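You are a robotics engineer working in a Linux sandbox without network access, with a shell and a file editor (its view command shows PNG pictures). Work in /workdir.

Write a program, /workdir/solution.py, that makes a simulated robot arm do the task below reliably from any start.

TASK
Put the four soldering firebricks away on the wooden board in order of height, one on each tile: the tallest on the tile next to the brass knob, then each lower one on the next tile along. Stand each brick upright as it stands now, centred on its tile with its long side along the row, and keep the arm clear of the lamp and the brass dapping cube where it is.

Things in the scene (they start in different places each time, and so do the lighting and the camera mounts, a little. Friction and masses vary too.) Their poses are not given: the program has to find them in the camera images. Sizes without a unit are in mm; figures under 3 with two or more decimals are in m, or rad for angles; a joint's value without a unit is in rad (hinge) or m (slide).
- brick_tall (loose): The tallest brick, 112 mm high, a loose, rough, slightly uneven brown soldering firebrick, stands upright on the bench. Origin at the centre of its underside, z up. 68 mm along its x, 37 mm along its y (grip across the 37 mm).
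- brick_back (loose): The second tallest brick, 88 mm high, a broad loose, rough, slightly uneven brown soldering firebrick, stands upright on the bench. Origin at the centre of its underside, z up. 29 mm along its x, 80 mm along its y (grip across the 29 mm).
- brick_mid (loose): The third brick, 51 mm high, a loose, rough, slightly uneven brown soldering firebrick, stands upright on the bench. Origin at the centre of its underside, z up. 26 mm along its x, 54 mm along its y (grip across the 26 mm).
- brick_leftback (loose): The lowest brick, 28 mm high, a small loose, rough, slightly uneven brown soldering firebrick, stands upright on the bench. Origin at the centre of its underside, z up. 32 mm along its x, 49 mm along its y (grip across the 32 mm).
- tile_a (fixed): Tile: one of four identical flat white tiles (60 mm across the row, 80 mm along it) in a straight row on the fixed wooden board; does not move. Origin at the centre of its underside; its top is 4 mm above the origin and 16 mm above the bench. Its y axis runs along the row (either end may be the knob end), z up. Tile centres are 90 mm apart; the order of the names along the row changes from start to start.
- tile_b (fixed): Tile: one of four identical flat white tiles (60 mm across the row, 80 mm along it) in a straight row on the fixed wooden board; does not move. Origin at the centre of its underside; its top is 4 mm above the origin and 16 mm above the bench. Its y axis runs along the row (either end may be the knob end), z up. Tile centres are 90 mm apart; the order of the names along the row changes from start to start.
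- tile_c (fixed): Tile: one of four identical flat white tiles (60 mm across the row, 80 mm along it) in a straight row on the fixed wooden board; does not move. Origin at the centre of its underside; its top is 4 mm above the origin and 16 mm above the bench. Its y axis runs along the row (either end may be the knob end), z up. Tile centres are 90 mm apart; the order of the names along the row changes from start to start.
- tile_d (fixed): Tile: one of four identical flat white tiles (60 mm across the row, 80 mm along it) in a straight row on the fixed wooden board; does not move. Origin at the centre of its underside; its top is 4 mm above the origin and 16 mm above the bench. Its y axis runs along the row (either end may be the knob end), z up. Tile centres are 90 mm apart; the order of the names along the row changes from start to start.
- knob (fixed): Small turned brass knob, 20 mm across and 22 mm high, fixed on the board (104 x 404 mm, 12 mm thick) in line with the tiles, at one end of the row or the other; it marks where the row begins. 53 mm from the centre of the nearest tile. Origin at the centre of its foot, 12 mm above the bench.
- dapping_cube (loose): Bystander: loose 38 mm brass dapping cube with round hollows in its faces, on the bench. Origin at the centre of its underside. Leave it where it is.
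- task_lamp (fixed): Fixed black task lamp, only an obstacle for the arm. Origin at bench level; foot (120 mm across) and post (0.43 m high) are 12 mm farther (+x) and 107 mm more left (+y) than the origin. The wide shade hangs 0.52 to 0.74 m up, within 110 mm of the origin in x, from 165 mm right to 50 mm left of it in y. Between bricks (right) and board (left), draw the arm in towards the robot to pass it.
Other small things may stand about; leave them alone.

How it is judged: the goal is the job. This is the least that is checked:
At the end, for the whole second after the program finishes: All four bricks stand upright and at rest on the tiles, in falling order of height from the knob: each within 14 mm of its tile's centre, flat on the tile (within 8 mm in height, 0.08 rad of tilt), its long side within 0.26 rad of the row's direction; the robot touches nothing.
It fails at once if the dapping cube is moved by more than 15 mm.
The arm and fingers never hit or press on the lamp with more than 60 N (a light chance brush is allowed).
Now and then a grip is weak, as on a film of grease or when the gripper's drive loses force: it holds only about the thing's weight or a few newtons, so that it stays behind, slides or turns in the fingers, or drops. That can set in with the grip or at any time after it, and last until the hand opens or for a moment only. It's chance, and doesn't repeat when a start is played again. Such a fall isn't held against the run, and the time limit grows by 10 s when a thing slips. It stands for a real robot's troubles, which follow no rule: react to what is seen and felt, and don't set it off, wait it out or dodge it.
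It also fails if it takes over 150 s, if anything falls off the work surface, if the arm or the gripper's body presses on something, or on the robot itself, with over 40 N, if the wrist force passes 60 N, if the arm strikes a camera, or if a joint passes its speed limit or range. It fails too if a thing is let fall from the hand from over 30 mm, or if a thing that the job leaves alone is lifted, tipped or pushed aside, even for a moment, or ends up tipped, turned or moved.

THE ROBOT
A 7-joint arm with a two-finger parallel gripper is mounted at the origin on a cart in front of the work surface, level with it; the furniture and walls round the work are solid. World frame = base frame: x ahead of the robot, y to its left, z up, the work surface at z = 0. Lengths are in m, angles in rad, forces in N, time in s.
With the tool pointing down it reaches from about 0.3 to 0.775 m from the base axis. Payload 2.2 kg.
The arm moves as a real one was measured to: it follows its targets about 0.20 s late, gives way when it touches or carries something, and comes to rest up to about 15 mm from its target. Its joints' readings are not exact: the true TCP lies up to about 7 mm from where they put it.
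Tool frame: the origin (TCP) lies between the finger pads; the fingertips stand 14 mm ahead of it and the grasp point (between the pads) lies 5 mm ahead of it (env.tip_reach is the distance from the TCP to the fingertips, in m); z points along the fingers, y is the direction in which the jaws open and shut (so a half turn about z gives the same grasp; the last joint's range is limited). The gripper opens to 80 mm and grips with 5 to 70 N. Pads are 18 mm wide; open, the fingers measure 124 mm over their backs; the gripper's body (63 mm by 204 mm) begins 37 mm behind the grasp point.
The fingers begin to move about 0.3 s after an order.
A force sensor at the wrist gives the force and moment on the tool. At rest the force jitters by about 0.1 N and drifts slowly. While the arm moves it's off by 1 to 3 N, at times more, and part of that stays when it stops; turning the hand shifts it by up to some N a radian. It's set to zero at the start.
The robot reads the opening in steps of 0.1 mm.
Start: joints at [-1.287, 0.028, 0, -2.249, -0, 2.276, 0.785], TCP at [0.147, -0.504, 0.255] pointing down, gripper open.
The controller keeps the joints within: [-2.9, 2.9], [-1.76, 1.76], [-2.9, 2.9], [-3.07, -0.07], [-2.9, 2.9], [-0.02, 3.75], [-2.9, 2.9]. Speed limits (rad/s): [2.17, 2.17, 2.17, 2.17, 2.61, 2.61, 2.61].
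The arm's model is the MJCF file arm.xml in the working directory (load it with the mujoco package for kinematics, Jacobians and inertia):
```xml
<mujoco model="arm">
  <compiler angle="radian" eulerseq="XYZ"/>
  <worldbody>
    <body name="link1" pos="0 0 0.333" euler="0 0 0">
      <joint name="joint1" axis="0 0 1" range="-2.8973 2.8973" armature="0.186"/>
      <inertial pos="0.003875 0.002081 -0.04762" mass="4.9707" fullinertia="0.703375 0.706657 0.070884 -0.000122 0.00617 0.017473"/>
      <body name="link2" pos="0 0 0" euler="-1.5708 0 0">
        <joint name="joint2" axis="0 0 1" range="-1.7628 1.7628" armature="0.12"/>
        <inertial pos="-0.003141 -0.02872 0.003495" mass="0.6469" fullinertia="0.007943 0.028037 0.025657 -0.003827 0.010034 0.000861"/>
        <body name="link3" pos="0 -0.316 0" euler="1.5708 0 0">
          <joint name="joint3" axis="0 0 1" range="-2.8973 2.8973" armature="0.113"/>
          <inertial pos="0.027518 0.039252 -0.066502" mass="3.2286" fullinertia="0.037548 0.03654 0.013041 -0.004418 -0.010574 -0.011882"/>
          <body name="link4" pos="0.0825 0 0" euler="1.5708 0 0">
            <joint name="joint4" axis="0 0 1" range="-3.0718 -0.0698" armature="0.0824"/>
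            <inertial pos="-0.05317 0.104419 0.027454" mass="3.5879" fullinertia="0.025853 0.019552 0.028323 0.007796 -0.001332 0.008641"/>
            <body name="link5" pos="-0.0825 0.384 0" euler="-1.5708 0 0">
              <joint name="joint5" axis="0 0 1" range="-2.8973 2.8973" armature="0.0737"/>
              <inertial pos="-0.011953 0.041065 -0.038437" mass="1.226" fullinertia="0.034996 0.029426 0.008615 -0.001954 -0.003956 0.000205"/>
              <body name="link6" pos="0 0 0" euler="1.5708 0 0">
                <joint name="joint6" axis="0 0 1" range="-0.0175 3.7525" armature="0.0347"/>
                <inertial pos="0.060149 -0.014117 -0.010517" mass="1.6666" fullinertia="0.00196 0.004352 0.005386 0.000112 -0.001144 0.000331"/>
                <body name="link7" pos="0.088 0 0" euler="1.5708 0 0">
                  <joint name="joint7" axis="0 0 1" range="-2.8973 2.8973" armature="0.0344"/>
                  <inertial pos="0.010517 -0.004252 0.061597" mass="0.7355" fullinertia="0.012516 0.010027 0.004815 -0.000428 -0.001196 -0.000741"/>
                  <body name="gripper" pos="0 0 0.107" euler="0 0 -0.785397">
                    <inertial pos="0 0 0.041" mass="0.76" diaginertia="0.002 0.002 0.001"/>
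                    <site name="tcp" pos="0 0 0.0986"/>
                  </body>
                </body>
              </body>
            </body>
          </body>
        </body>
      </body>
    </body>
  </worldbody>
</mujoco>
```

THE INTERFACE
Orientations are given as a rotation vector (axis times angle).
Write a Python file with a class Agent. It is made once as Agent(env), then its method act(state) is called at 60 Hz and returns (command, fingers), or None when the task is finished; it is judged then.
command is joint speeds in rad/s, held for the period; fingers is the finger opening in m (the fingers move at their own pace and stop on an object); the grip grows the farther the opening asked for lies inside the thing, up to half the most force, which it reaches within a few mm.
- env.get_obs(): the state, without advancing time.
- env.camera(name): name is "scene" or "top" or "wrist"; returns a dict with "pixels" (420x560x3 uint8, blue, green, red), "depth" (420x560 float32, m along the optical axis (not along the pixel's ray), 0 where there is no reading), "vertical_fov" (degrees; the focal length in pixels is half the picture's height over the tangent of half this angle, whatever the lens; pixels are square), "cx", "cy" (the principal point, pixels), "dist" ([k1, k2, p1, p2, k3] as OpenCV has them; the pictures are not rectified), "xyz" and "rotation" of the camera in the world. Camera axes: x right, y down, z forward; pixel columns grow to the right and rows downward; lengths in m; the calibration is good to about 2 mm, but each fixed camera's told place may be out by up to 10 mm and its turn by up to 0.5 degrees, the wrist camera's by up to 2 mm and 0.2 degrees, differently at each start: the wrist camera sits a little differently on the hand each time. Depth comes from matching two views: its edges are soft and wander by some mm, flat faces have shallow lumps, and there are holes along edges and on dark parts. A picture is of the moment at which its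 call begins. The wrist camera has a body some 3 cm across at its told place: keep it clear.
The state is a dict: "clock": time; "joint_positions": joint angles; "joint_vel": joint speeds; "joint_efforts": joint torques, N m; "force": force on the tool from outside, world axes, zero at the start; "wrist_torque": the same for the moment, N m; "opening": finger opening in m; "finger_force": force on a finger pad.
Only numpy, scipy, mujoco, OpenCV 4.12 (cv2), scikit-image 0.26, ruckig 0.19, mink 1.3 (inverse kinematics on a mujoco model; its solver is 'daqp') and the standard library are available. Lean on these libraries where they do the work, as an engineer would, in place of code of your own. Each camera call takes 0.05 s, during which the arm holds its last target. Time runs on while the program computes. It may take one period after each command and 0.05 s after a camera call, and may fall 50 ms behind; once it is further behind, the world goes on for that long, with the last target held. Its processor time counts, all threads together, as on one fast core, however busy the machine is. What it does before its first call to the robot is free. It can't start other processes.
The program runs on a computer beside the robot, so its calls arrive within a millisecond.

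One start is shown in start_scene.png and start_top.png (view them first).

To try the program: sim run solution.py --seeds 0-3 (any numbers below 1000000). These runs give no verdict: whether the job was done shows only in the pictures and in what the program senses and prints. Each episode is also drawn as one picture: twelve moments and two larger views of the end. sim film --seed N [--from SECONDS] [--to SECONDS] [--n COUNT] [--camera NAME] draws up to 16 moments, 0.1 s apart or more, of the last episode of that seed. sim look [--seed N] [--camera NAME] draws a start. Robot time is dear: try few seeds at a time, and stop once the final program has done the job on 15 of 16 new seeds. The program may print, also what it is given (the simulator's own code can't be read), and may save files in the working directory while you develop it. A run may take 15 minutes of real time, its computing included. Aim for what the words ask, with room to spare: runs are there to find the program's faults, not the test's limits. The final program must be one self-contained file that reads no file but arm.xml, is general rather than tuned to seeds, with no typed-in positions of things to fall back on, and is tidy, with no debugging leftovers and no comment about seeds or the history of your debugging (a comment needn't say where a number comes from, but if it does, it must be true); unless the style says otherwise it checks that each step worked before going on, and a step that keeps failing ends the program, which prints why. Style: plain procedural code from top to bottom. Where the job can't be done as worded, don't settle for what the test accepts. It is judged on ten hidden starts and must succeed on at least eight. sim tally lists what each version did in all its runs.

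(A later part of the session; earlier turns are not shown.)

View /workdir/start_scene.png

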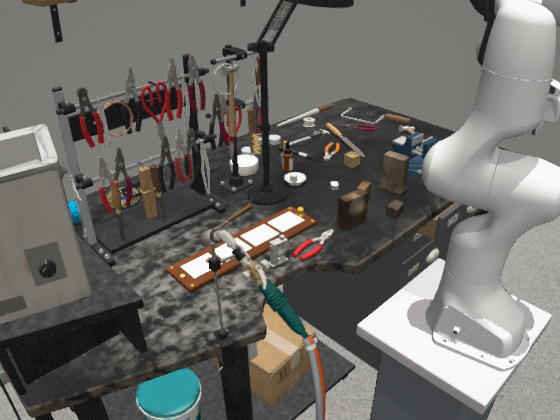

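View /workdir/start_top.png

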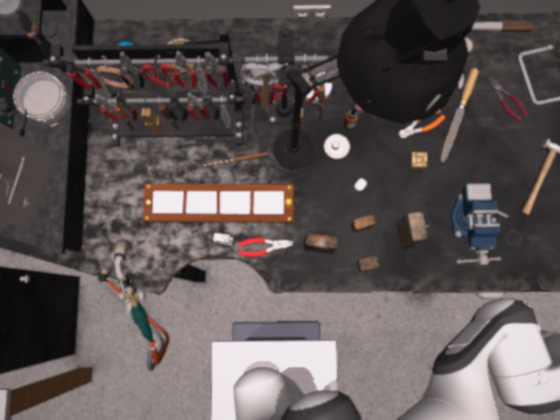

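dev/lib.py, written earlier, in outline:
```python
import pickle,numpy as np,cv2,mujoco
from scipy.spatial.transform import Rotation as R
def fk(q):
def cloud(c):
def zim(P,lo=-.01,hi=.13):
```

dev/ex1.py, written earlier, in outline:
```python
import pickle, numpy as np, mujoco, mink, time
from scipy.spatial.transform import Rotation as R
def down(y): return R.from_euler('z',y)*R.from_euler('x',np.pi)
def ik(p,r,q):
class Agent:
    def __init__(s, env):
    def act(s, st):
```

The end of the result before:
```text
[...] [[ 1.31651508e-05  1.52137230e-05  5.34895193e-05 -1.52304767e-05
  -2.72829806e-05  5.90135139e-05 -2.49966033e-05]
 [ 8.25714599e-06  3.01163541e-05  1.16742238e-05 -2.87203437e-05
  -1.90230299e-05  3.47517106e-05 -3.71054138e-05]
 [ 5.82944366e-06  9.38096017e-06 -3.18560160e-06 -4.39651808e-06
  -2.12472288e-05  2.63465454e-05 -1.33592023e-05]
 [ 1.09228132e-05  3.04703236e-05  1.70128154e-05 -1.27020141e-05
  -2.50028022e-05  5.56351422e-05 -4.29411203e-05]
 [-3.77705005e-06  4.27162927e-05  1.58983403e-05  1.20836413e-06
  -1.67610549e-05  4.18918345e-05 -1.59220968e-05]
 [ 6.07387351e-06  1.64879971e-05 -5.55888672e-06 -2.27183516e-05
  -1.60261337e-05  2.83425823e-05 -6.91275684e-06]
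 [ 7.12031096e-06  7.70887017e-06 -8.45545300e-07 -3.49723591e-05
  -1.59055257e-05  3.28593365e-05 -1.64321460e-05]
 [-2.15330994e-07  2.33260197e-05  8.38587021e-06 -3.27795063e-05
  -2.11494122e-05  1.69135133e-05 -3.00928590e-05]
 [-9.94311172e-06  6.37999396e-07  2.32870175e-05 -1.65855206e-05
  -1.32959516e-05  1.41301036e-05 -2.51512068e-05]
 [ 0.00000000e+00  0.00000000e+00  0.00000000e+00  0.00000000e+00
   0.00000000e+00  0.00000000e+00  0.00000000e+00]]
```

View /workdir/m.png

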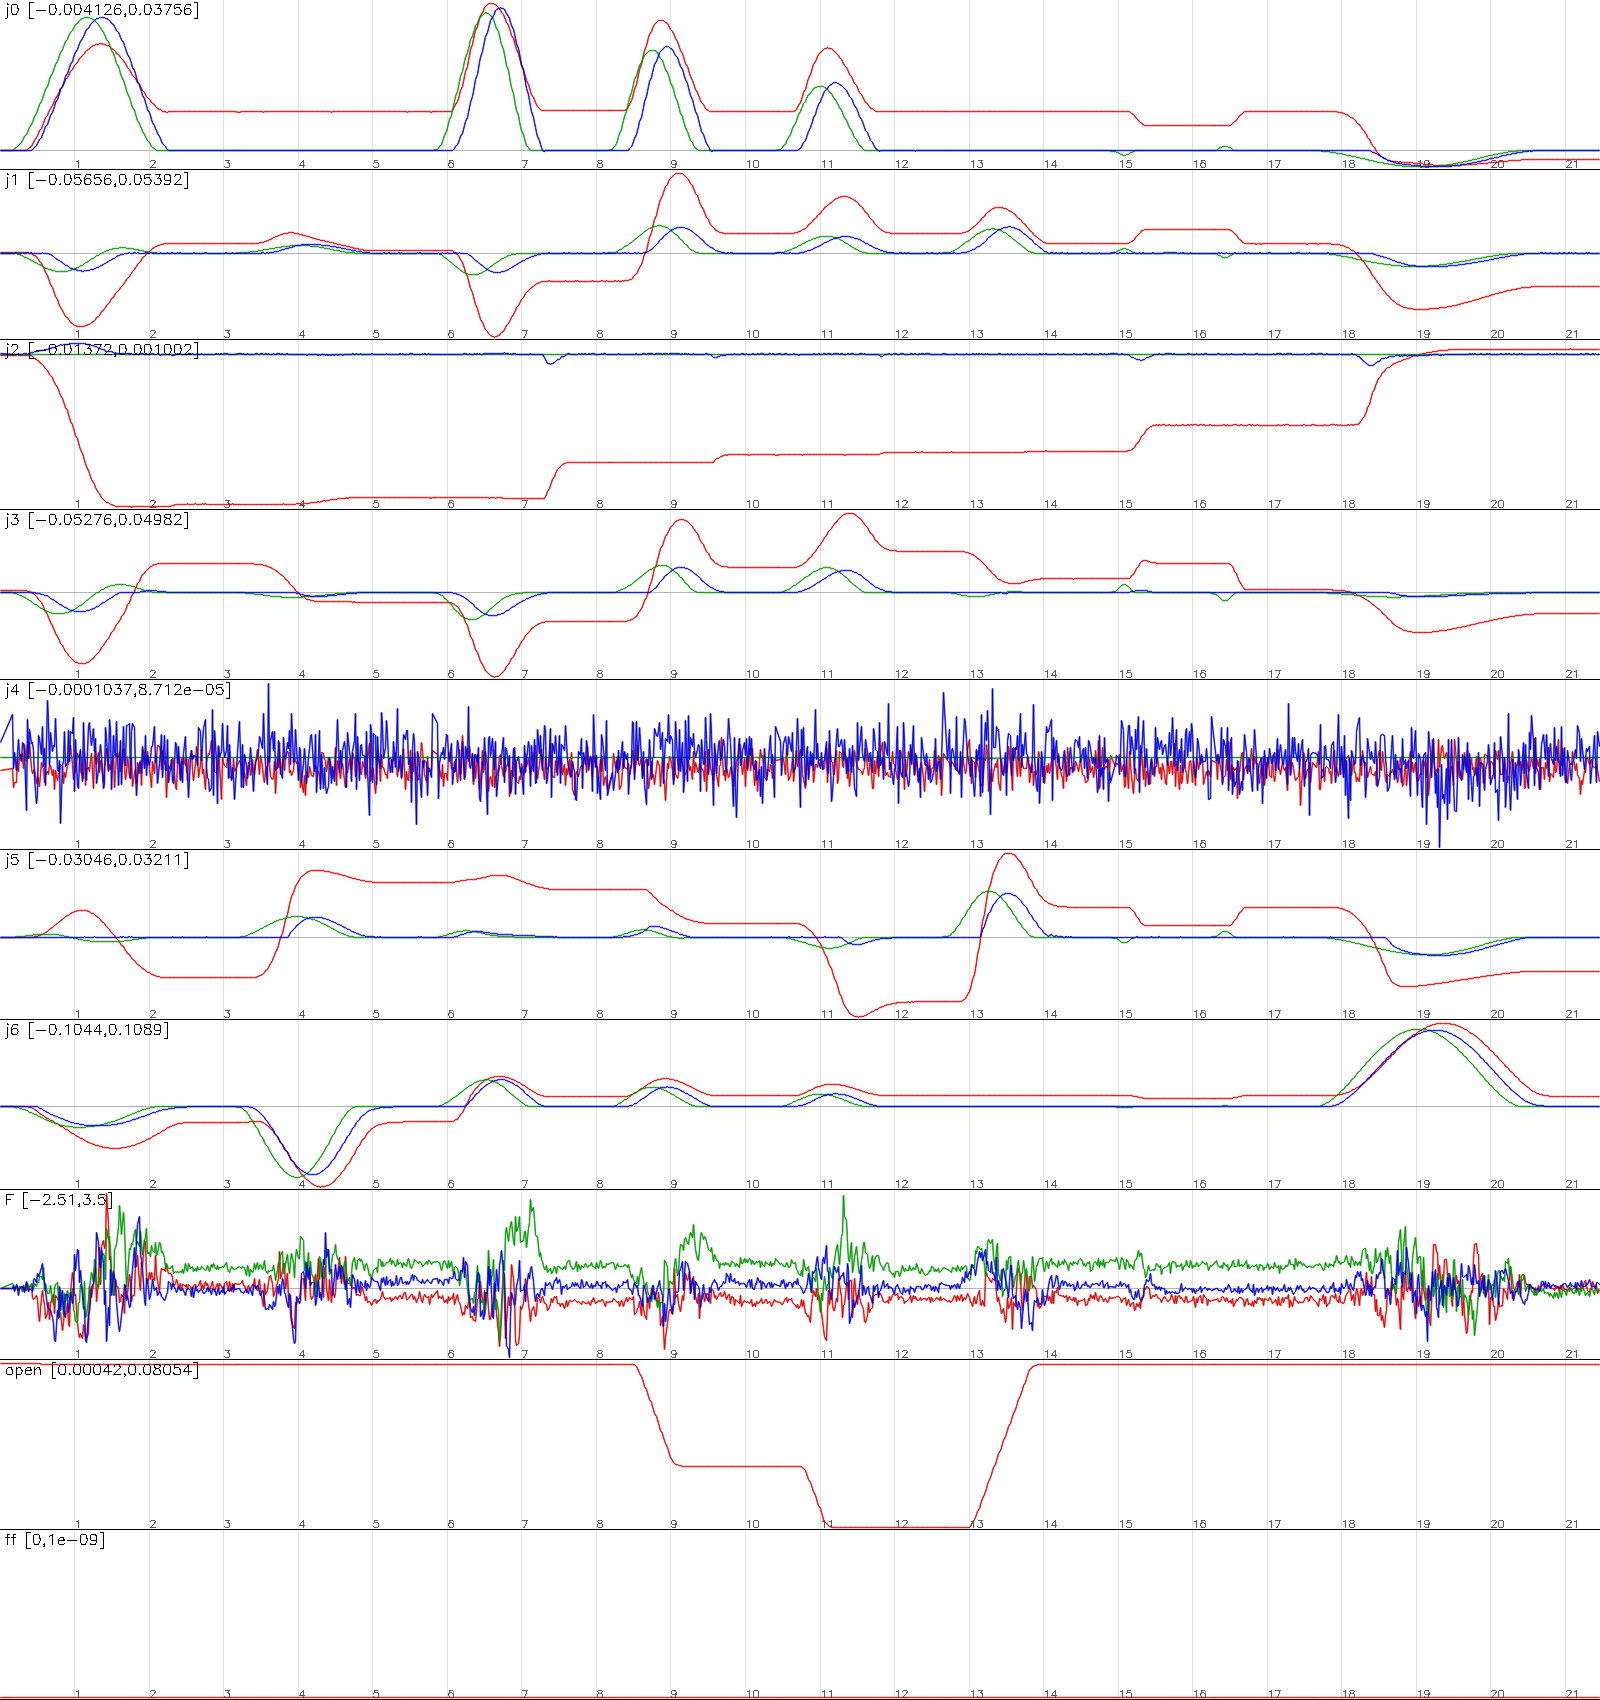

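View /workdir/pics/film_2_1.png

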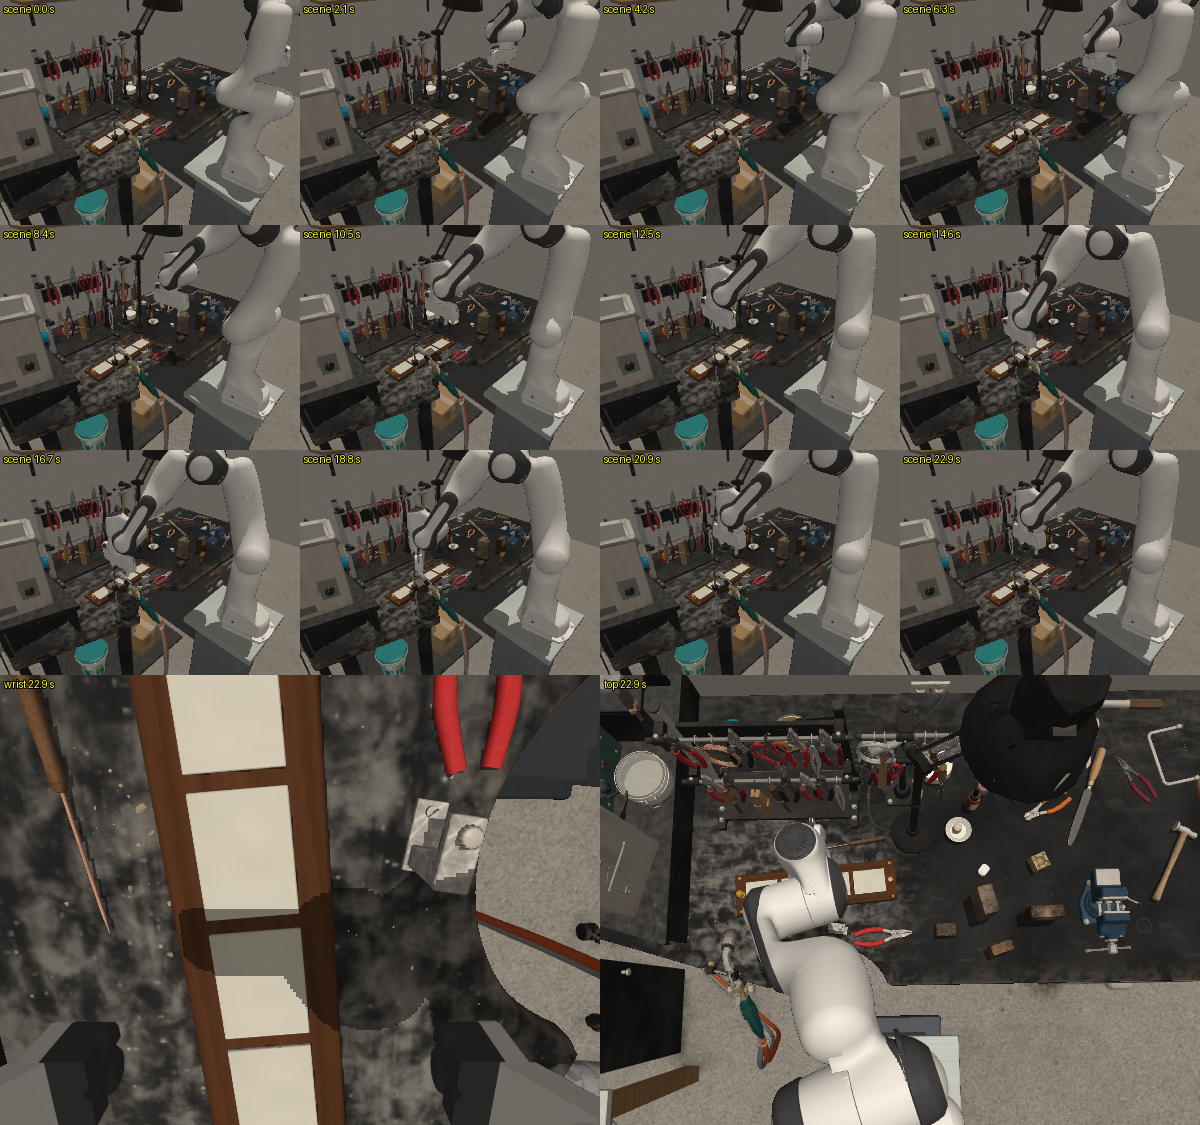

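```bash
cd /workdir/dev; cat > fit.py <<'E'
from lib import *
from scipy.optimize import least_squares
np.set_printoptions(precision=3,suppress=True,linewidth=150)
log,pics=pickle.load(open('e1.pkl','rb'))
t=np.array([l[0]['clock'] for l in log]);q=np.array([l[0]['joint_positions'] for l in log]);c=np.array([l[1] for l in log])
ms=mujoco.MjModel.from_xml_path('/workdir/arm.xml');ms.opt.gravity[:]=0;ms.opt.timestep=1/240;ms.opt.integrator=3
ms.dof_solimp[:,:2]=[.99,.999];ms.dof_solref[:,0]=.01
def sim(x,t=t,c=c):
    e=np.exp(x[:-1]);Kq=e[:7];D=e[7:14];F=e[14:21];kx,kr,dx=e[21:24];L=x[-1]
    ms.dof_frictionloss[:]=F;ms.dof_damping[:]=D;d=mujoco.MjData(ms);d.qpos[:]=q[0];T=np.arange(0,t[-1],1/240)
    C=np.array([np.interp(T-L,t,c[:,j]) for j in range(7)]).T;Q=[];J=np.zeros((6,7));W=np.array([kx]*3+[kr]*3)
    for k in range(len(T)):
        mujoco.mj_step1(ms,d);mujoco.mj_jacSite(ms,d,J[:3],J[3:],0);er=C[k]-d.qpos
        d.qfrc_applied[:]=Kq*er+J.T@(W*(J@er))-dx*J[:3].T@(J[:3]@d.qvel);Q.append(d.qpos.copy());mujoco.mj_step2(ms,d)
    Q=np.array(Q);return np.array([np.interp(t,T,Q[:,j]) for j in range(7)]).T
x0=np.r_[np.log([40,30,50,25,35,25,10,4,6,5,5,3,2,1,.6,.6,.5,.5,.5,.4,.3,600,15,37]),.1]
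if __name__=='__main__':
  r=least_squares(lambda x:np.r_[(sim(x)-q)[::3].ravel(),.003*(x-x0)],x0,diff_step=None,x_scale=np.r_[np.ones(24),.1],max_nfev=15,jac='2-point')
  print(np.exp(r.x[:-1]),r.x[-1],(sim(r.x)-q).std(0)*1000);np.save('x.npy',r.x)
E
time python fit.py
```

```bash
cd /workdir; cat > dev/dump1.py <<'E'
import pickle, numpy as np
class Agent:
    def __init__(s, env): s.env=env
    def act(s, st):
        d={n:s.env.camera(n) for n in ('top','scene')}
        pickle.dump(d,open('dev/start_%.5f.pkl'%d['top']['xyz'][0],'wb'))
E
sim run dev/dump1.py --seeds 10-21 | tail -3; ls dev
```

```text
[ 49.611  45.631  63.29   18.846  96.271  73.275  39.278   7.223  10.523   3.67    4.15    2.478   8.269   4.799   0.846   0.982   0.953   0.941
   0.681   1.234   0.644 415.568   0.1    31.733] 0.0914236843743932 [1.34  1.892 1.091 1.191 0.084 1.679 3.756]

real	0m44.837s
user	0m48.562s
sys	0m0.132s
```

```text
seed 21: ran (1.4 s)
  peaks (forces smoothed over 0.04 s; joint_speed as a share of its limit): {'wrist_N': 0.07, 'joint_speed': 0.0}
12 run
d0.pkl
dump0.py
dump1.py
e1.pkl
ex1.py
fit.py
lib.py
start_0.21762.pkl
start_0.21872.pkl
start_0.22184.pkl
start_0.22226.pkl
start_0.22558.pkl
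start_0.22880.pkl
start_0.23012.pkl
start_0.23602.pkl
start_0.24147.pkl
start_0.24556.pkl
start_0.24680.pkl
start_0.25323.pkl
x.npy
```

```bash
cd /workdir/dev; cat > ctl.py <<'E'
from fit import *
import sys; sys.path.insert(0,'.')
import os; os.chdir('..'); import ex1; os.chdir('dev')
x=np.load('x.npy');e=np.exp(x[:-1]);Kq=e[:7];D=e[7:14];F=e[14:21];kx,kr,dx=e[21:24]
ms.dof_frictionloss[:]=F;ms.dof_damping[:]=D
# reference
cur=np.array([.147,-.504,.255,-1.287]);qq=q[0];ref=[];ends=[]
for w,T in [([.40,-.27,.22,1.57],2.5),([.42,-.25,.14,1.4],.8),([.425,-.253,.04,1.4],.9),([.425,-.253,.15,1.4],.9),([.5,.15,.15,1.57],2),([.503,.148,.06,1.57],.9),([.503,.148,.04,1.57],1.2)]:
    w=np.array(w);n=int(T*60)
    for i in range(n+40):
        u=min(1,(i+1)/n);u=u**3*(10-15*u+6*u*u);xx=cur+(w-cur)*u;qq=ex1.ik(xx[:3],ex1.down(xx[3]),qq);ref.append(qq)
    cur=w;ends.append(len(ref)-1)
ref=np.array(ref)
def run(ki,ff,lead,LAG,fs=1,load=0):
    ms.dof_frictionloss[:]=F*fs
    d=mujoco.MjData(ms);d.qpos[:]=q[0];J=np.zeros((6,7));W=np.array([kx]*3+[kr]*3);hist=[q[0]]*6;b=np.zeros(7);out=[];s=np.zeros(7)
    for k in range(len(ref)):
        v=(ref[k]-ref[max(k-1,0)])*60;err=ref[max(0,k-LAG)]-d.qpos
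        mujoco.mj_forward(ms,d);mujoco.mj_jacSite(ms,d,J[:3],J[3:],0);K=np.diag(Kq)+J.T@(W[:,None]*J)
        b+=ki*err/60
        s+=(np.tanh(v/.02)-s)*.3
        cmd=ref[k]+b+np.linalg.solve(K,ff*F*s+lead*(D*v+dx*J[:3].T@J[:3]@v))
        hist.append(cmd)
        for i in range(4):
            mujoco.mj_step1(ms,d);mujoco.mj_jacSite(ms,d,J[:3],J[3:],0);er=hist[-7]-d.qpos
            d.qfrc_applied[:]=Kq*er+J.T@(W*(J@er))-dx*J[:3].T@(J[:3]@d.qvel)-load*J[2]*(ends[2]<k);mujoco.mj_step2(ms,d)
        p,Rm=fk(d.qpos);p2,R2=fk(ref[max(0,k-LAG)]);out.append(np.r_[(p-p2)*1000,R.from_matrix(Rm@R2.T).as_rotvec()*1000])
    return np.array(out)
for a in [(0,0,0,15),(3,0,0,15),(3,.8,0,15),(2,.8,1,7),(3,.8,1,7),(4,.8,1,7),(3,0,1,7),(3,.5,1,7),(3,.8,1,7,.7),(3,.8,1,7,1.3),(3,.8,1,7,1,4)]:
    o=run(*a);print(a,'\n pos',np.linalg.norm(o[ends,:3],axis=1),'rot',np.linalg.norm(o[ends,3:],axis=1).round(),'max',np.linalg.norm(o[:,:3],axis=1).max().round(1),'xy desc',np.linalg.norm(o[ends[1]:ends[2],:2],axis=1).max().round(1))
E
python ctl.py
python - <<'E'
import sys;sys.path.insert(0,'/workdir/dev')
from lib import *
import glob
ims=[]
for f in sorted(glob.glob('/workdir/dev/start*.pkl')):
    d=pickle.load(open(f,'rb'));P=cloud(d['top']);ims.append(np.vstack([d['top']['pixels'][130:310,80:520],zim(P,-.01,.25)[130:310,80:520]]))
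cv2.imwrite('/workdir/m.png',np.vstack([np.hstack(ims[i:i+4]) for i in (0,4,8)]))
E
```

View /workdir/m.png

```text
(0, 0, 0, 15) 
 pos [6.146 4.341 4.999 4.608 4.4   5.237 6.223] rot [19. 19. 17. 16. 21. 15. 13.] max 23.4 xy desc 10.0
(3, 0, 0, 15) 
 pos [3.635 1.87  5.413 9.622 6.958 3.459 1.08 ] rot [ 7.  9.  5.  2. 10.  9.  2.] max 20.3 xy desc 7.9
(3, 0.8, 0, 15) 
 pos [1.128 3.766 3.431 8.947 2.03  3.085 2.524] rot [1. 5. 4. 5. 2. 7. 2.] max 16.8 xy desc 9.1
(2, 0.8, 1, 7) 
 pos [2.341 3.87  4.738 7.184 3.485 3.842 1.693] rot [15. 13.  7. 14.  1.  9.  1.] max 16.3 xy desc 5.9
(3, 0.8, 1, 7) 
 pos [2.32  5.993 5.006 8.14  3.531 6.374 0.734] rot [12. 11. 12. 13.  3. 13.  3.] max 17.4 xy desc 8.6
(4, 0.8, 1, 7) 
 pos [1.557 8.036 5.337 7.825 2.715 5.126 1.55 ] rot [ 7. 10.  5. 11.  1.  7.  3.] max 18.7 xy desc 11.1
(3, 0, 1, 7) 
 pos [2.014 6.63  7.344 6.315 3.405 6.78  0.942] rot [ 3. 15. 15. 14.  5. 17.  2.] max 16.4 xy desc 11.2
(3, 0.5, 1, 7) 
 pos [1.629 7.093 5.733 7.187 3.162 6.933 0.978] rot [ 7. 17. 13. 14.  2. 17.  4.] max 17.2 xy desc 9.3
(3, 0.8, 1, 7, 0.7) 
 pos [2.147 6.666 5.323 7.892 3.662 4.675 2.126] rot [12.  8.  6. 11.  2.  5.  3.] max 16.9 xy desc 7.2
(3, 0.8, 1, 7, 1.3) 
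 pos [2.238 6.799 7.527 9.276 3.565 6.344 2.26 ] rot [11. 18. 15. 19.  1. 17.  5.] max 17.7 xy desc 9.8
(3, 0.8, 1, 7, 1, 4) 
 pos [2.32  5.993 5.006 7.714 3.53  5.958 0.793] rot [12. 11. 12. 12.  3. 12.  3.] max 17.0 xy desc 8.6
```

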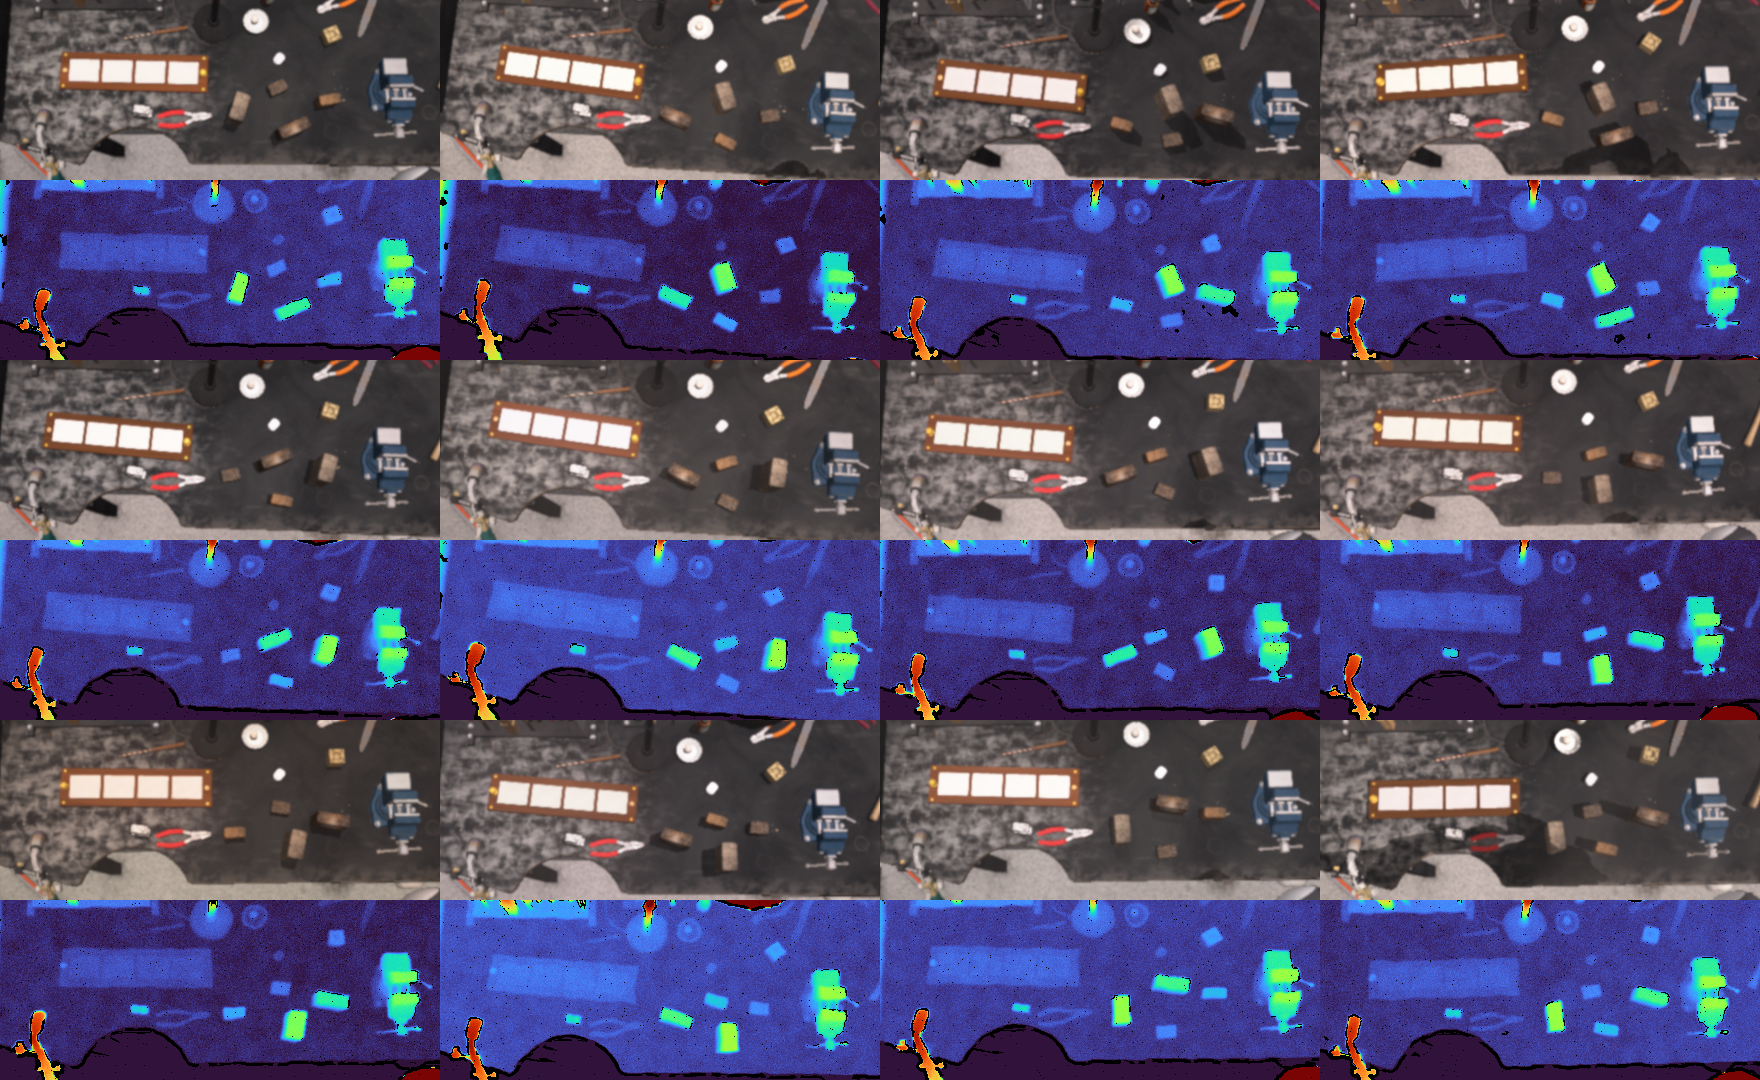

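```bash
cd /workdir/dev; python - <<'E'
s=open('ctl.py').read()
s=s[:s.index('def run')]+'''
def run(ki,ff,lead,LAG,kp,acc,hold,fs=1,load=0):
    ms.dof_frictionloss[:]=F*fs
    d=mujoco.MjData(ms);d.qpos[:]=q[0];J=np.zeros((6,7));W=np.array([kx]*3+[kr]*3);hist=[q[0]]*6;b=np.zeros(7);out=[];s=np.zeros(7);M=np.zeros((7,7));vp=np.zeros(7)
    for k in range(len(ref)):
        v=(ref[k]-ref[max(k-1,0)])*60*(k>1);err=ref[max(0,k-LAG)]-d.qpos;a=(v-vp)*60*(k>2);vp=v
        mujoco.mj_forward(ms,d);mujoco.mj_jacSite(ms,d,J[:3],J[3:],0);K=np.diag(Kq)+J.T@(W[:,None]*J)
        Ma=np.zeros(7);mujoco.mj_mulM(ms,d,Ma,a)
        b+=ki*err/60*(1 if abs(v).max()<.1 else .15)
        if hold: s=np.clip(s+v/60/.002,-1,1) if hold==1 else s+(np.tanh(v/.02+err/.004)-s)*.2
        else: s+=(np.tanh(v/.02)-s)*.3
        cmd=ref[k]+b+kp*err+np.linalg.solve(K,ff*F*s+lead*(D*v+dx*J[:3].T@J[:3]@v)+acc*Ma)
        hist.append(cmd)
        for i in range(4):
            mujoco.mj_step1(ms,d);mujoco.mj_jacSite(ms,d,J[:3],J[3:],0);er=hist[-7]-d.qpos
            d.qfrc_applied[:]=Kq*er+J.T@(W*(J@er))-dx*J[:3].T@(J[:3]@d.qvel)-load*J[2]*(ends[2]<k);mujoco.mj_step2(ms,d)
        p,Rm=fk(d.qpos);p2,R2=fk(ref[max(0,k-LAG)]);out.append(np.r_[(p-p2)*1000,R.from_matrix(Rm@R2.T).as_rotvec()*1000])
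    return np.array(out)
for a in [(0,.8,1,6,0,1,0),(0,.8,1,6,0,1,1),(0,.8,1,6,0,0,1),(2,.8,1,6,0,1,0),(2,.8,1,6,0,1,1),(2,.8,1,6,.5,1,1),(2,.8,1,6,.5,1,0),(1.5,.7,1,6,0,1,2),(2,.8,0,15,.5,0,1),(2,.8,0,15,.5,0,0)]:
  for b in [(1,0),(.7,4),(1.3,4)]:
    o=run(*a,*b);print(a,b,'pos',np.linalg.norm(o[ends,:3],axis=1).round(1),'rot',np.linalg.norm(o[ends,3:],axis=1).round(),'max',np.linalg.norm(o[:,:3],axis=1).max().round(1),'xy desc',np.linalg.norm(o[ends[1]:ends[2],:2],axis=1).max().round(1))
'''
open('ctl.py','w').write(s)
E
python ctl.py
```

```text
(0, 0.8, 1, 6, 0, 1, 0) (1, 0) pos [2.  0.6 0.7 1.1 0.8 2.2 3. ] rot [5. 2. 2. 2. 4. 3. 4.] max 4.2 xy desc 1.4
(0, 0.8, 1, 6, 0, 1, 0) (0.7, 4) pos [0.2 1.5 1.6 5.6 6.9 7.1 6.7] rot [ 4.  2.  2. 12. 12. 10. 11.] max 9.2 xy desc 1.0
(0, 0.8, 1, 6, 0, 1, 0) (1.3, 4) pos [4.  1.3 2.5 6.8 7.  6.8 7.1] rot [12.  6.  6.  9.  7. 15. 16.] max 9.1 xy desc 2.8
(0, 0.8, 1, 6, 0, 1, 1) (1, 0) pos [1.2 0.5 0.3 0.9 0.8 0.6 1.1] rot [3. 2. 1. 2. 3. 2. 2.] max 4.3 xy desc 1.1
(0, 0.8, 1, 6, 0, 1, 1) (0.7, 4) pos [0.9 1.5 1.7 5.8 6.9 6.8 6.4] rot [ 4.  3.  4. 13. 13.  8.  8.] max 9.1 xy desc 1.3
(0, 0.8, 1, 6, 0, 1, 1) (1.3, 4) pos [3.3 1.2 2.3 6.8 7.  6.4 6.2] rot [10.  5.  4.  9.  7. 14. 14.] max 8.3 xy desc 2.6
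(0, 0.8, 1, 6, 0, 0, 1) (1, 0) pos [1.5 5.4 5.8 5.3 3.6 5.2 0.7] rot [3. 7. 4. 5. 8. 5. 3.] max 11.1 xy desc 3.7
(0, 0.8, 1, 6, 0, 0, 1) (0.7, 4) pos [ 2.6  5.1  6.3  5.3  8.4 10.1  7.1] rot [ 9.  1.  2. 12. 15.  8.  8.] max 15.2 xy desc 4.7
(0, 0.8, 1, 6, 0, 0, 1) (1.3, 4) pos [ 2.5  6.2  5.7  1.9  7.5 10.3  6.6] rot [ 5. 13. 10.  5. 13. 16. 15.] max 15.0 xy desc 4.8
(2, 0.8, 1, 6, 0, 1, 0) (1, 0) pos [2.1 3.4 2.9 2.9 3.2 3.7 2.3] rot [4. 4. 2. 2. 2. 7. 0.] max 5.2 xy desc 2.9
(2, 0.8, 1, 6, 0, 1, 0) (0.7, 4) pos [0.5 0.9 1.7 2.1 1.9 0.6 0.5] rot [6. 8. 3. 3. 6. 3. 2.] max 5.9 xy desc 2.1
(2, 0.8, 1, 6, 0, 1, 0) (1.3, 4) pos [3.4 4.7 3.3 4.4 3.4 5.7 3.1] rot [ 1. 12.  2.  4. 10. 10.  2.] max 9.3 xy desc 3.4
(2, 0.8, 1, 6, 0, 1, 1) (1, 0) pos [0.2 1.6 0.8 1.7 0.3 1.2 0.2] rot [3. 1. 1. 2. 1. 1. 2.] max 4.2 xy desc 1.4
(2, 0.8, 1, 6, 0, 1, 1) (0.7, 4) pos [1.  0.9 2.6 2.  2.1 1.6 0.6] rot [ 6. 11.  2.  3.  2.  4.  4.] max 6.4 xy desc 2.6
(2, 0.8, 1, 6, 0, 1, 1) (1.3, 4) pos [0.3 3.2 1.  2.2 0.3 2.8 0.6] rot [1. 3. 3. 2. 0. 5. 1.] max 7.5 xy desc 4.9
(2, 0.8, 1, 6, 0.5, 1, 1) (1, 0) pos [0.2 0.9 0.9 0.6 0.2 0.7 0.2] rot [1. 1. 1. 1. 1. 2. 0.] max 4.4 xy desc 0.8
(2, 0.8, 1, 6, 0.5, 1, 1) (0.7, 4) pos [0.7 0.8 1.9 2.1 1.  1.6 0.2] rot [4. 5. 5. 5. 3. 5. 4.] max 4.9 xy desc 1.9
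(2, 0.8, 1, 6, 0.5, 1, 1) (1.3, 4) pos [0.7 1.7 1.4 1.8 0.8 1.4 0.3] rot [1. 4. 1. 0. 1. 4. 1.] max 5.5 xy desc 3.4
(2, 0.8, 1, 6, 0.5, 1, 0) (1, 0) pos [1.4 1.7 0.4 0.5 0.8 1.3 2. ] rot [2. 3. 1. 1. 2. 5. 1.] max 4.8 xy desc 1.6
(2, 0.8, 1, 6, 0.5, 1, 0) (0.7, 4) pos [0.3 0.6 1.3 2.  0.9 1.2 1.1] rot [4. 6. 1. 5. 4. 2. 1.] max 5.0 xy desc 1.3
(2, 0.8, 1, 6, 0.5, 1, 0) (1.3, 4) pos [2.6 3.4 2.1 3.7 3.3 2.  1. ] rot [3. 7. 4. 2. 7. 9. 1.] max 5.9 xy desc 4.3
(1.5, 0.7, 1, 6, 0, 1, 2) (1, 0) pos [1.3 2.2 1.5 1.7 0.9 1.2 0.8] rot [2. 5. 3. 2. 5. 4. 1.] max 4.1 xy desc 2.7
(1.5, 0.7, 1, 6, 0, 1, 2) (0.7, 4) pos [0.5 0.5 1.  2.7 0.3 1.1 0.4] rot [4. 3. 1. 6. 3. 2. 1.] max 5.2 xy desc 1.1
(1.5, 0.7, 1, 6, 0, 1, 2) (1.3, 4) pos [1.6 3.1 1.8 2.7 1.3 2.6 1.1] rot [4. 7. 4. 2. 5. 5. 2.] max 8.3 xy desc 4.4
(2, 0.8, 0, 15, 0.5, 0, 1) (1, 0) pos [0.4 1.9 3.3 2.3 1.2 2.6 1.5] rot [2. 3. 3. 3. 1. 3. 1.] max 17.1 xy desc 4.6
(2, 0.8, 0, 15, 0.5, 0, 1) (0.7, 4) pos [0.6 2.3 3.3 3.7 2.2 3.5 0.6] rot [1. 6. 5. 6. 3. 4. 3.] max 18.0 xy desc 4.6
(2, 0.8, 0, 15, 0.5, 0, 1) (1.3, 4) pos [0.9 1.3 3.2 2.4 1.5 2.7 0.9] rot [3. 4. 1. 3. 2. 5. 2.] max 16.7 xy desc 4.6
(2, 0.8, 0, 15, 0.5, 0, 0) (1, 0) pos [2.5 1.9 1.1 2.4 3.1 1.7 1.8] rot [9. 6. 2. 3. 3. 5. 4.] max 17.7 xy desc 4.7
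(2, 0.8, 0, 15, 0.5, 0, 0) (0.7, 4) pos [1.6 1.9 1.2 4.1 2.2 1.6 2.2] rot [8. 4. 1. 1. 1. 3. 3.] max 18.4 xy desc 3.9
(2, 0.8, 0, 15, 0.5, 0, 0) (1.3, 4) pos [3.  1.8 0.7 3.6 3.7 2.1 1.3] rot [10.  9.  2.  2.  6.  7.  4.] max 17.5 xy desc 5.0
```

```bash
cd /workdir/dev; cat > torch.py <<'E'
from lib import *
import glob,mink
from scipy.spatial import cKDTree
from scipy import ndimage as ni
np.set_printoptions(precision=3,suppress=True,linewidth=150)
cfg=mink.Configuration(m);task=mink.FrameTask('tcp','site',1.,.5,lm_damping=1e-3);post=mink.PostureTask(m,cost=np.array([0,0,.05,0,0,0,0]))
def ik(p,y,sw):
    cfg.update(np.array([np.arctan2(p[1],p[0]),.3,0,-2.2,0,2.5,0]));post.set_target(np.array([0,0,sw,0,0,0,0]))
    task.set_target(mink.SE3.from_rotation_and_translation(mink.SO3.from_matrix((R.from_euler('z',y)*R.from_euler('x',np.pi)).as_matrix()),np.array(p)))
    for _ in range(60): cfg.integrate_inplace(mink.solve_ik(cfg,[task,post],1.,'daqp',damping=1e-4),1.)
    return cfg.q.copy()
S={'link5':[(0,.055,0,.055),(0,.08,0,.052),(0,0,-.22,.06),(0,.05,-.18,.05),(0,.085,-.12,.04),(0,.095,-.06,.04)],'link6':[(0,0,0,.055),(.088,.03,0,.055),(.088,-.01,0,.052)],'link7':[(0,0,.07,.05),(.04,.04,.085,.04)]}
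def sph(q):
    fk(q);return np.array([np.r_[dd.body(b).xpos+dd.body(b).xmat.reshape(3,3)@s[:3],s[3]] for b in S for s in S[b]])
A=[]
for f in sorted(glob.glob('start*.pkl'))[:12]:
    d=pickle.load(open(f,'rb'));P=cloud(d['top']);Q=P.reshape(-1,3);Q=Q[(Q[:,0]>.25)&(Q[:,0]<.45)&(abs(Q[:,1]-.36)<.1)&(Q[:,2]>.12)]
    print(Q[Q[:,0]>.37].mean(0),Q.max(0));A.append(Q)
    w=(d['top']['pixels'].min(2)>170)&(abs(P[...,2]-.016)<.02)&(P[...,1]>-.03)&(P[...,1]<.45)&(abs(P[...,0]-.53)<.08);T=P[w];ym=np.percentile(T[:,1],99.5);print('   left tile',T[T[:,1]>ym-.08].mean(0))
Q=A[0];tr=cKDTree(Q)
for p in [(.5,.35,.035),(.53,.35,.035),(.48,.33,.035),(.52,.3,.035),(.5,.35,.11),(.5,.26,.05)]:
  for sw in (-.9,-.6,-.3,0,.3,.6):
    q=ik(p,1.57,sw);s=sph(q);c=tr.query(s[:,:3])[0]-s[:,3];print(p,sw,q,c.min().round(3),c.argmin())
# check the spheres against the arm as the cameras see it
d=pickle.load(open('d0.pkl','rb'));q=d['st']['joint_positions'];fk(q)
P=cloud(d['top']).reshape(-1,3);P=P[~np.isnan(P[:,0])]
L=(P-dd.body('link5').xpos)@dd.body('link5').xmat.reshape(3,3);L=L[(abs(L[:,2])<.05)&(abs(L[:,0])<.06)&(abs(L[:,1])<.2)];print(np.percentile(L[:,1],[1,99]))
E
python torch.py
```

```text
[0.378 0.336 0.187] [0.389 0.391 0.23 ]
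   left tile [0.521 0.286 0.012]
[0.384 0.346 0.193] [0.406 0.408 0.227]
   left tile [0.531 0.316 0.012]
[0.375 0.341 0.186] [0.384 0.398 0.233]
   left tile [0.508 0.295 0.016]
[0.381 0.351 0.193] [0.398 0.424 0.23 ]
   left tile [0.517 0.3   0.015]
[0.381 0.346 0.198] [0.395 0.405 0.233]
   left tile [0.523 0.327 0.017]
[0.381 0.345 0.2  ] [0.399 0.422 0.24 ]
   left tile [0.536 0.318 0.023]
[0.384 0.352 0.195] [0.406 0.413 0.233]
   left tile [0.534 0.331 0.015]
[0.381 0.341 0.198] [0.4   0.407 0.233]
   left tile [0.543 0.284 0.017]
[0.378 0.349 0.183] [0.394 0.404 0.23 ]
   left tile [0.524 0.285 0.012]
[0.384 0.347 0.21 ] [0.403 0.412 0.239]
   left tile [0.548 0.311 0.027]
[0.385 0.344 0.203] [0.404 0.424 0.237]
   left tile [0.546 0.321 0.022]
[0.379 0.335 0.196] [0.39  0.391 0.232]
   left tile [0.509 0.286 0.016]
(0.5, 0.35, 0.035) -0.9 [ 1.461  0.988 -0.9   -1.879  1.059  2.293 -0.797] -0.002 6
(0.5, 0.35, 0.035) -0.6 [ 1.207  0.793 -0.6   -1.915  0.717  2.483 -0.629] -0.004 6
(0.5, 0.35, 0.035) -0.3 [ 0.918  0.692 -0.3   -1.946  0.365  2.585 -0.414] -0.003 0
(0.5, 0.35, 0.035) 0 [ 0.611  0.66   0.    -1.958 -0.     2.618 -0.174] -0.013 0
(0.5, 0.35, 0.035) 0.3 [ 0.303  0.692  0.3   -1.946 -0.365  2.585  0.066] -0.019 1
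(0.5, 0.35, 0.035) 0.6 [ 0.014  0.793  0.6   -1.915 -0.717  2.483  0.281] -0.012 1
(0.53, 0.35, 0.035) -0.9 [ 1.391  1.037 -0.9   -1.778  1.048  2.25  -0.792] 0.02 6
(0.53, 0.35, 0.035) -0.6 [ 1.153  0.847 -0.6   -1.813  0.707  2.433 -0.633] 0.02 6
(0.53, 0.35, 0.035) -0.3 [ 0.878  0.745 -0.3   -1.842  0.359  2.534 -0.429] 0.016 0
(0.53, 0.35, 0.035) 0 [ 0.584  0.713  0.    -1.854 -0.     2.567 -0.201] 0.007 1
(0.53, 0.35, 0.035) 0.3 [ 0.289  0.745  0.3   -1.842 -0.359  2.534  0.027] -0.001 1
(0.53, 0.35, 0.035) 0.6 [ 0.014  0.847  0.6   -1.813 -0.707  2.433  0.231] 0.002 1
(0.48, 0.33, 0.035) -0.9 [ 1.496  0.933 -0.9   -1.985  1.071  2.342 -0.839] -0.016 6
(0.48, 0.33, 0.035) -0.6 [ 1.227  0.736 -0.6   -2.023  0.73   2.537 -0.661] -0.015 6
(0.48, 0.33, 0.035) -0.3 [ 0.924  0.636 -0.3   -2.056  0.374  2.64  -0.436] -0.022 0
(0.48, 0.33, 0.035) 0 [ 0.602  0.605  0.    -2.068 -0.     2.673 -0.182] -0.031 1
(0.48, 0.33, 0.035) 0.3 [ 0.281  0.636  0.3   -2.056 -0.374  2.64   0.072] -0.024 1
(0.48, 0.33, 0.035) 0.6 [-0.022  0.736  0.6   -2.023 -0.73   2.537  0.297] -0.003 1
(0.52, 0.3, 0.035) -0.9 [ 1.389  0.968 -0.9   -1.918  1.063  2.311 -0.897] 0.014 6
(0.52, 0.3, 0.035) -0.6 [ 1.13   0.773 -0.6   -1.955  0.721  2.502 -0.725] 0.01 0
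(0.52, 0.3, 0.035) -0.3 [ 0.836  0.671 -0.3   -1.986  0.368  2.605 -0.506] 0.001 0
(0.52, 0.3, 0.035) 0 [ 0.523  0.64   0.    -1.998 -0.     2.638 -0.261] -0.007 1
(0.52, 0.3, 0.035) 0.3 [ 0.211  0.671  0.3   -1.986 -0.368  2.605 -0.016] 0.001 1
(0.52, 0.3, 0.035) 0.6 [-0.083  0.773  0.6   -1.955 -0.721  2.502  0.202] 0.02 1
(0.5, 0.35, 0.11) -0.9 [ 1.45   0.762 -0.9   -1.939  0.804  2.292 -0.675] 0.055 6
(0.5, 0.35, 0.11) -0.6 [ 1.189  0.6   -0.6   -1.968  0.502  2.418 -0.5  ] 0.056 0
(0.5, 0.35, 0.11) -0.3 [ 0.904  0.523 -0.3   -1.985  0.24   2.474 -0.333] 0.05 0
(0.5, 0.35, 0.11) 0 [ 0.611  0.5    0.    -1.99  -0.     2.49  -0.174] 0.047 0
(0.5, 0.35, 0.11) 0.3 [ 0.317  0.523  0.3   -1.985 -0.24   2.474 -0.015] 0.044 1
(0.5, 0.35, 0.11) 0.6 [ 0.032  0.6    0.6   -1.968 -0.502  2.418  0.152] 0.045 1
(0.5, 0.26, 0.05) -0.9 [ 1.397  0.843 -0.9   -2.072  1.019  2.384 -0.953] 0.013 0
(0.5, 0.26, 0.05) -0.6 [ 1.116  0.653 -0.6   -2.11   0.681  2.565 -0.763] 0.008 0
(0.5, 0.26, 0.05) -0.3 [ 0.805  0.561 -0.3   -2.139  0.343  2.655 -0.542] 0.003 1
(0.5, 0.26, 0.05) 0 [ 0.48   0.533  0.    -2.15  -0.     2.683 -0.305] 0.01 1
(0.5, 0.26, 0.05) 0.3 [ 0.154  0.561  0.3   -2.139 -0.343  2.655 -0.068] 0.029 1
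(0.5, 0.26, 0.05) 0.6 [-0.156  0.653  0.6   -2.11  -0.681  2.565  0.153] 0.051 1
[-0.049  0.126]
```

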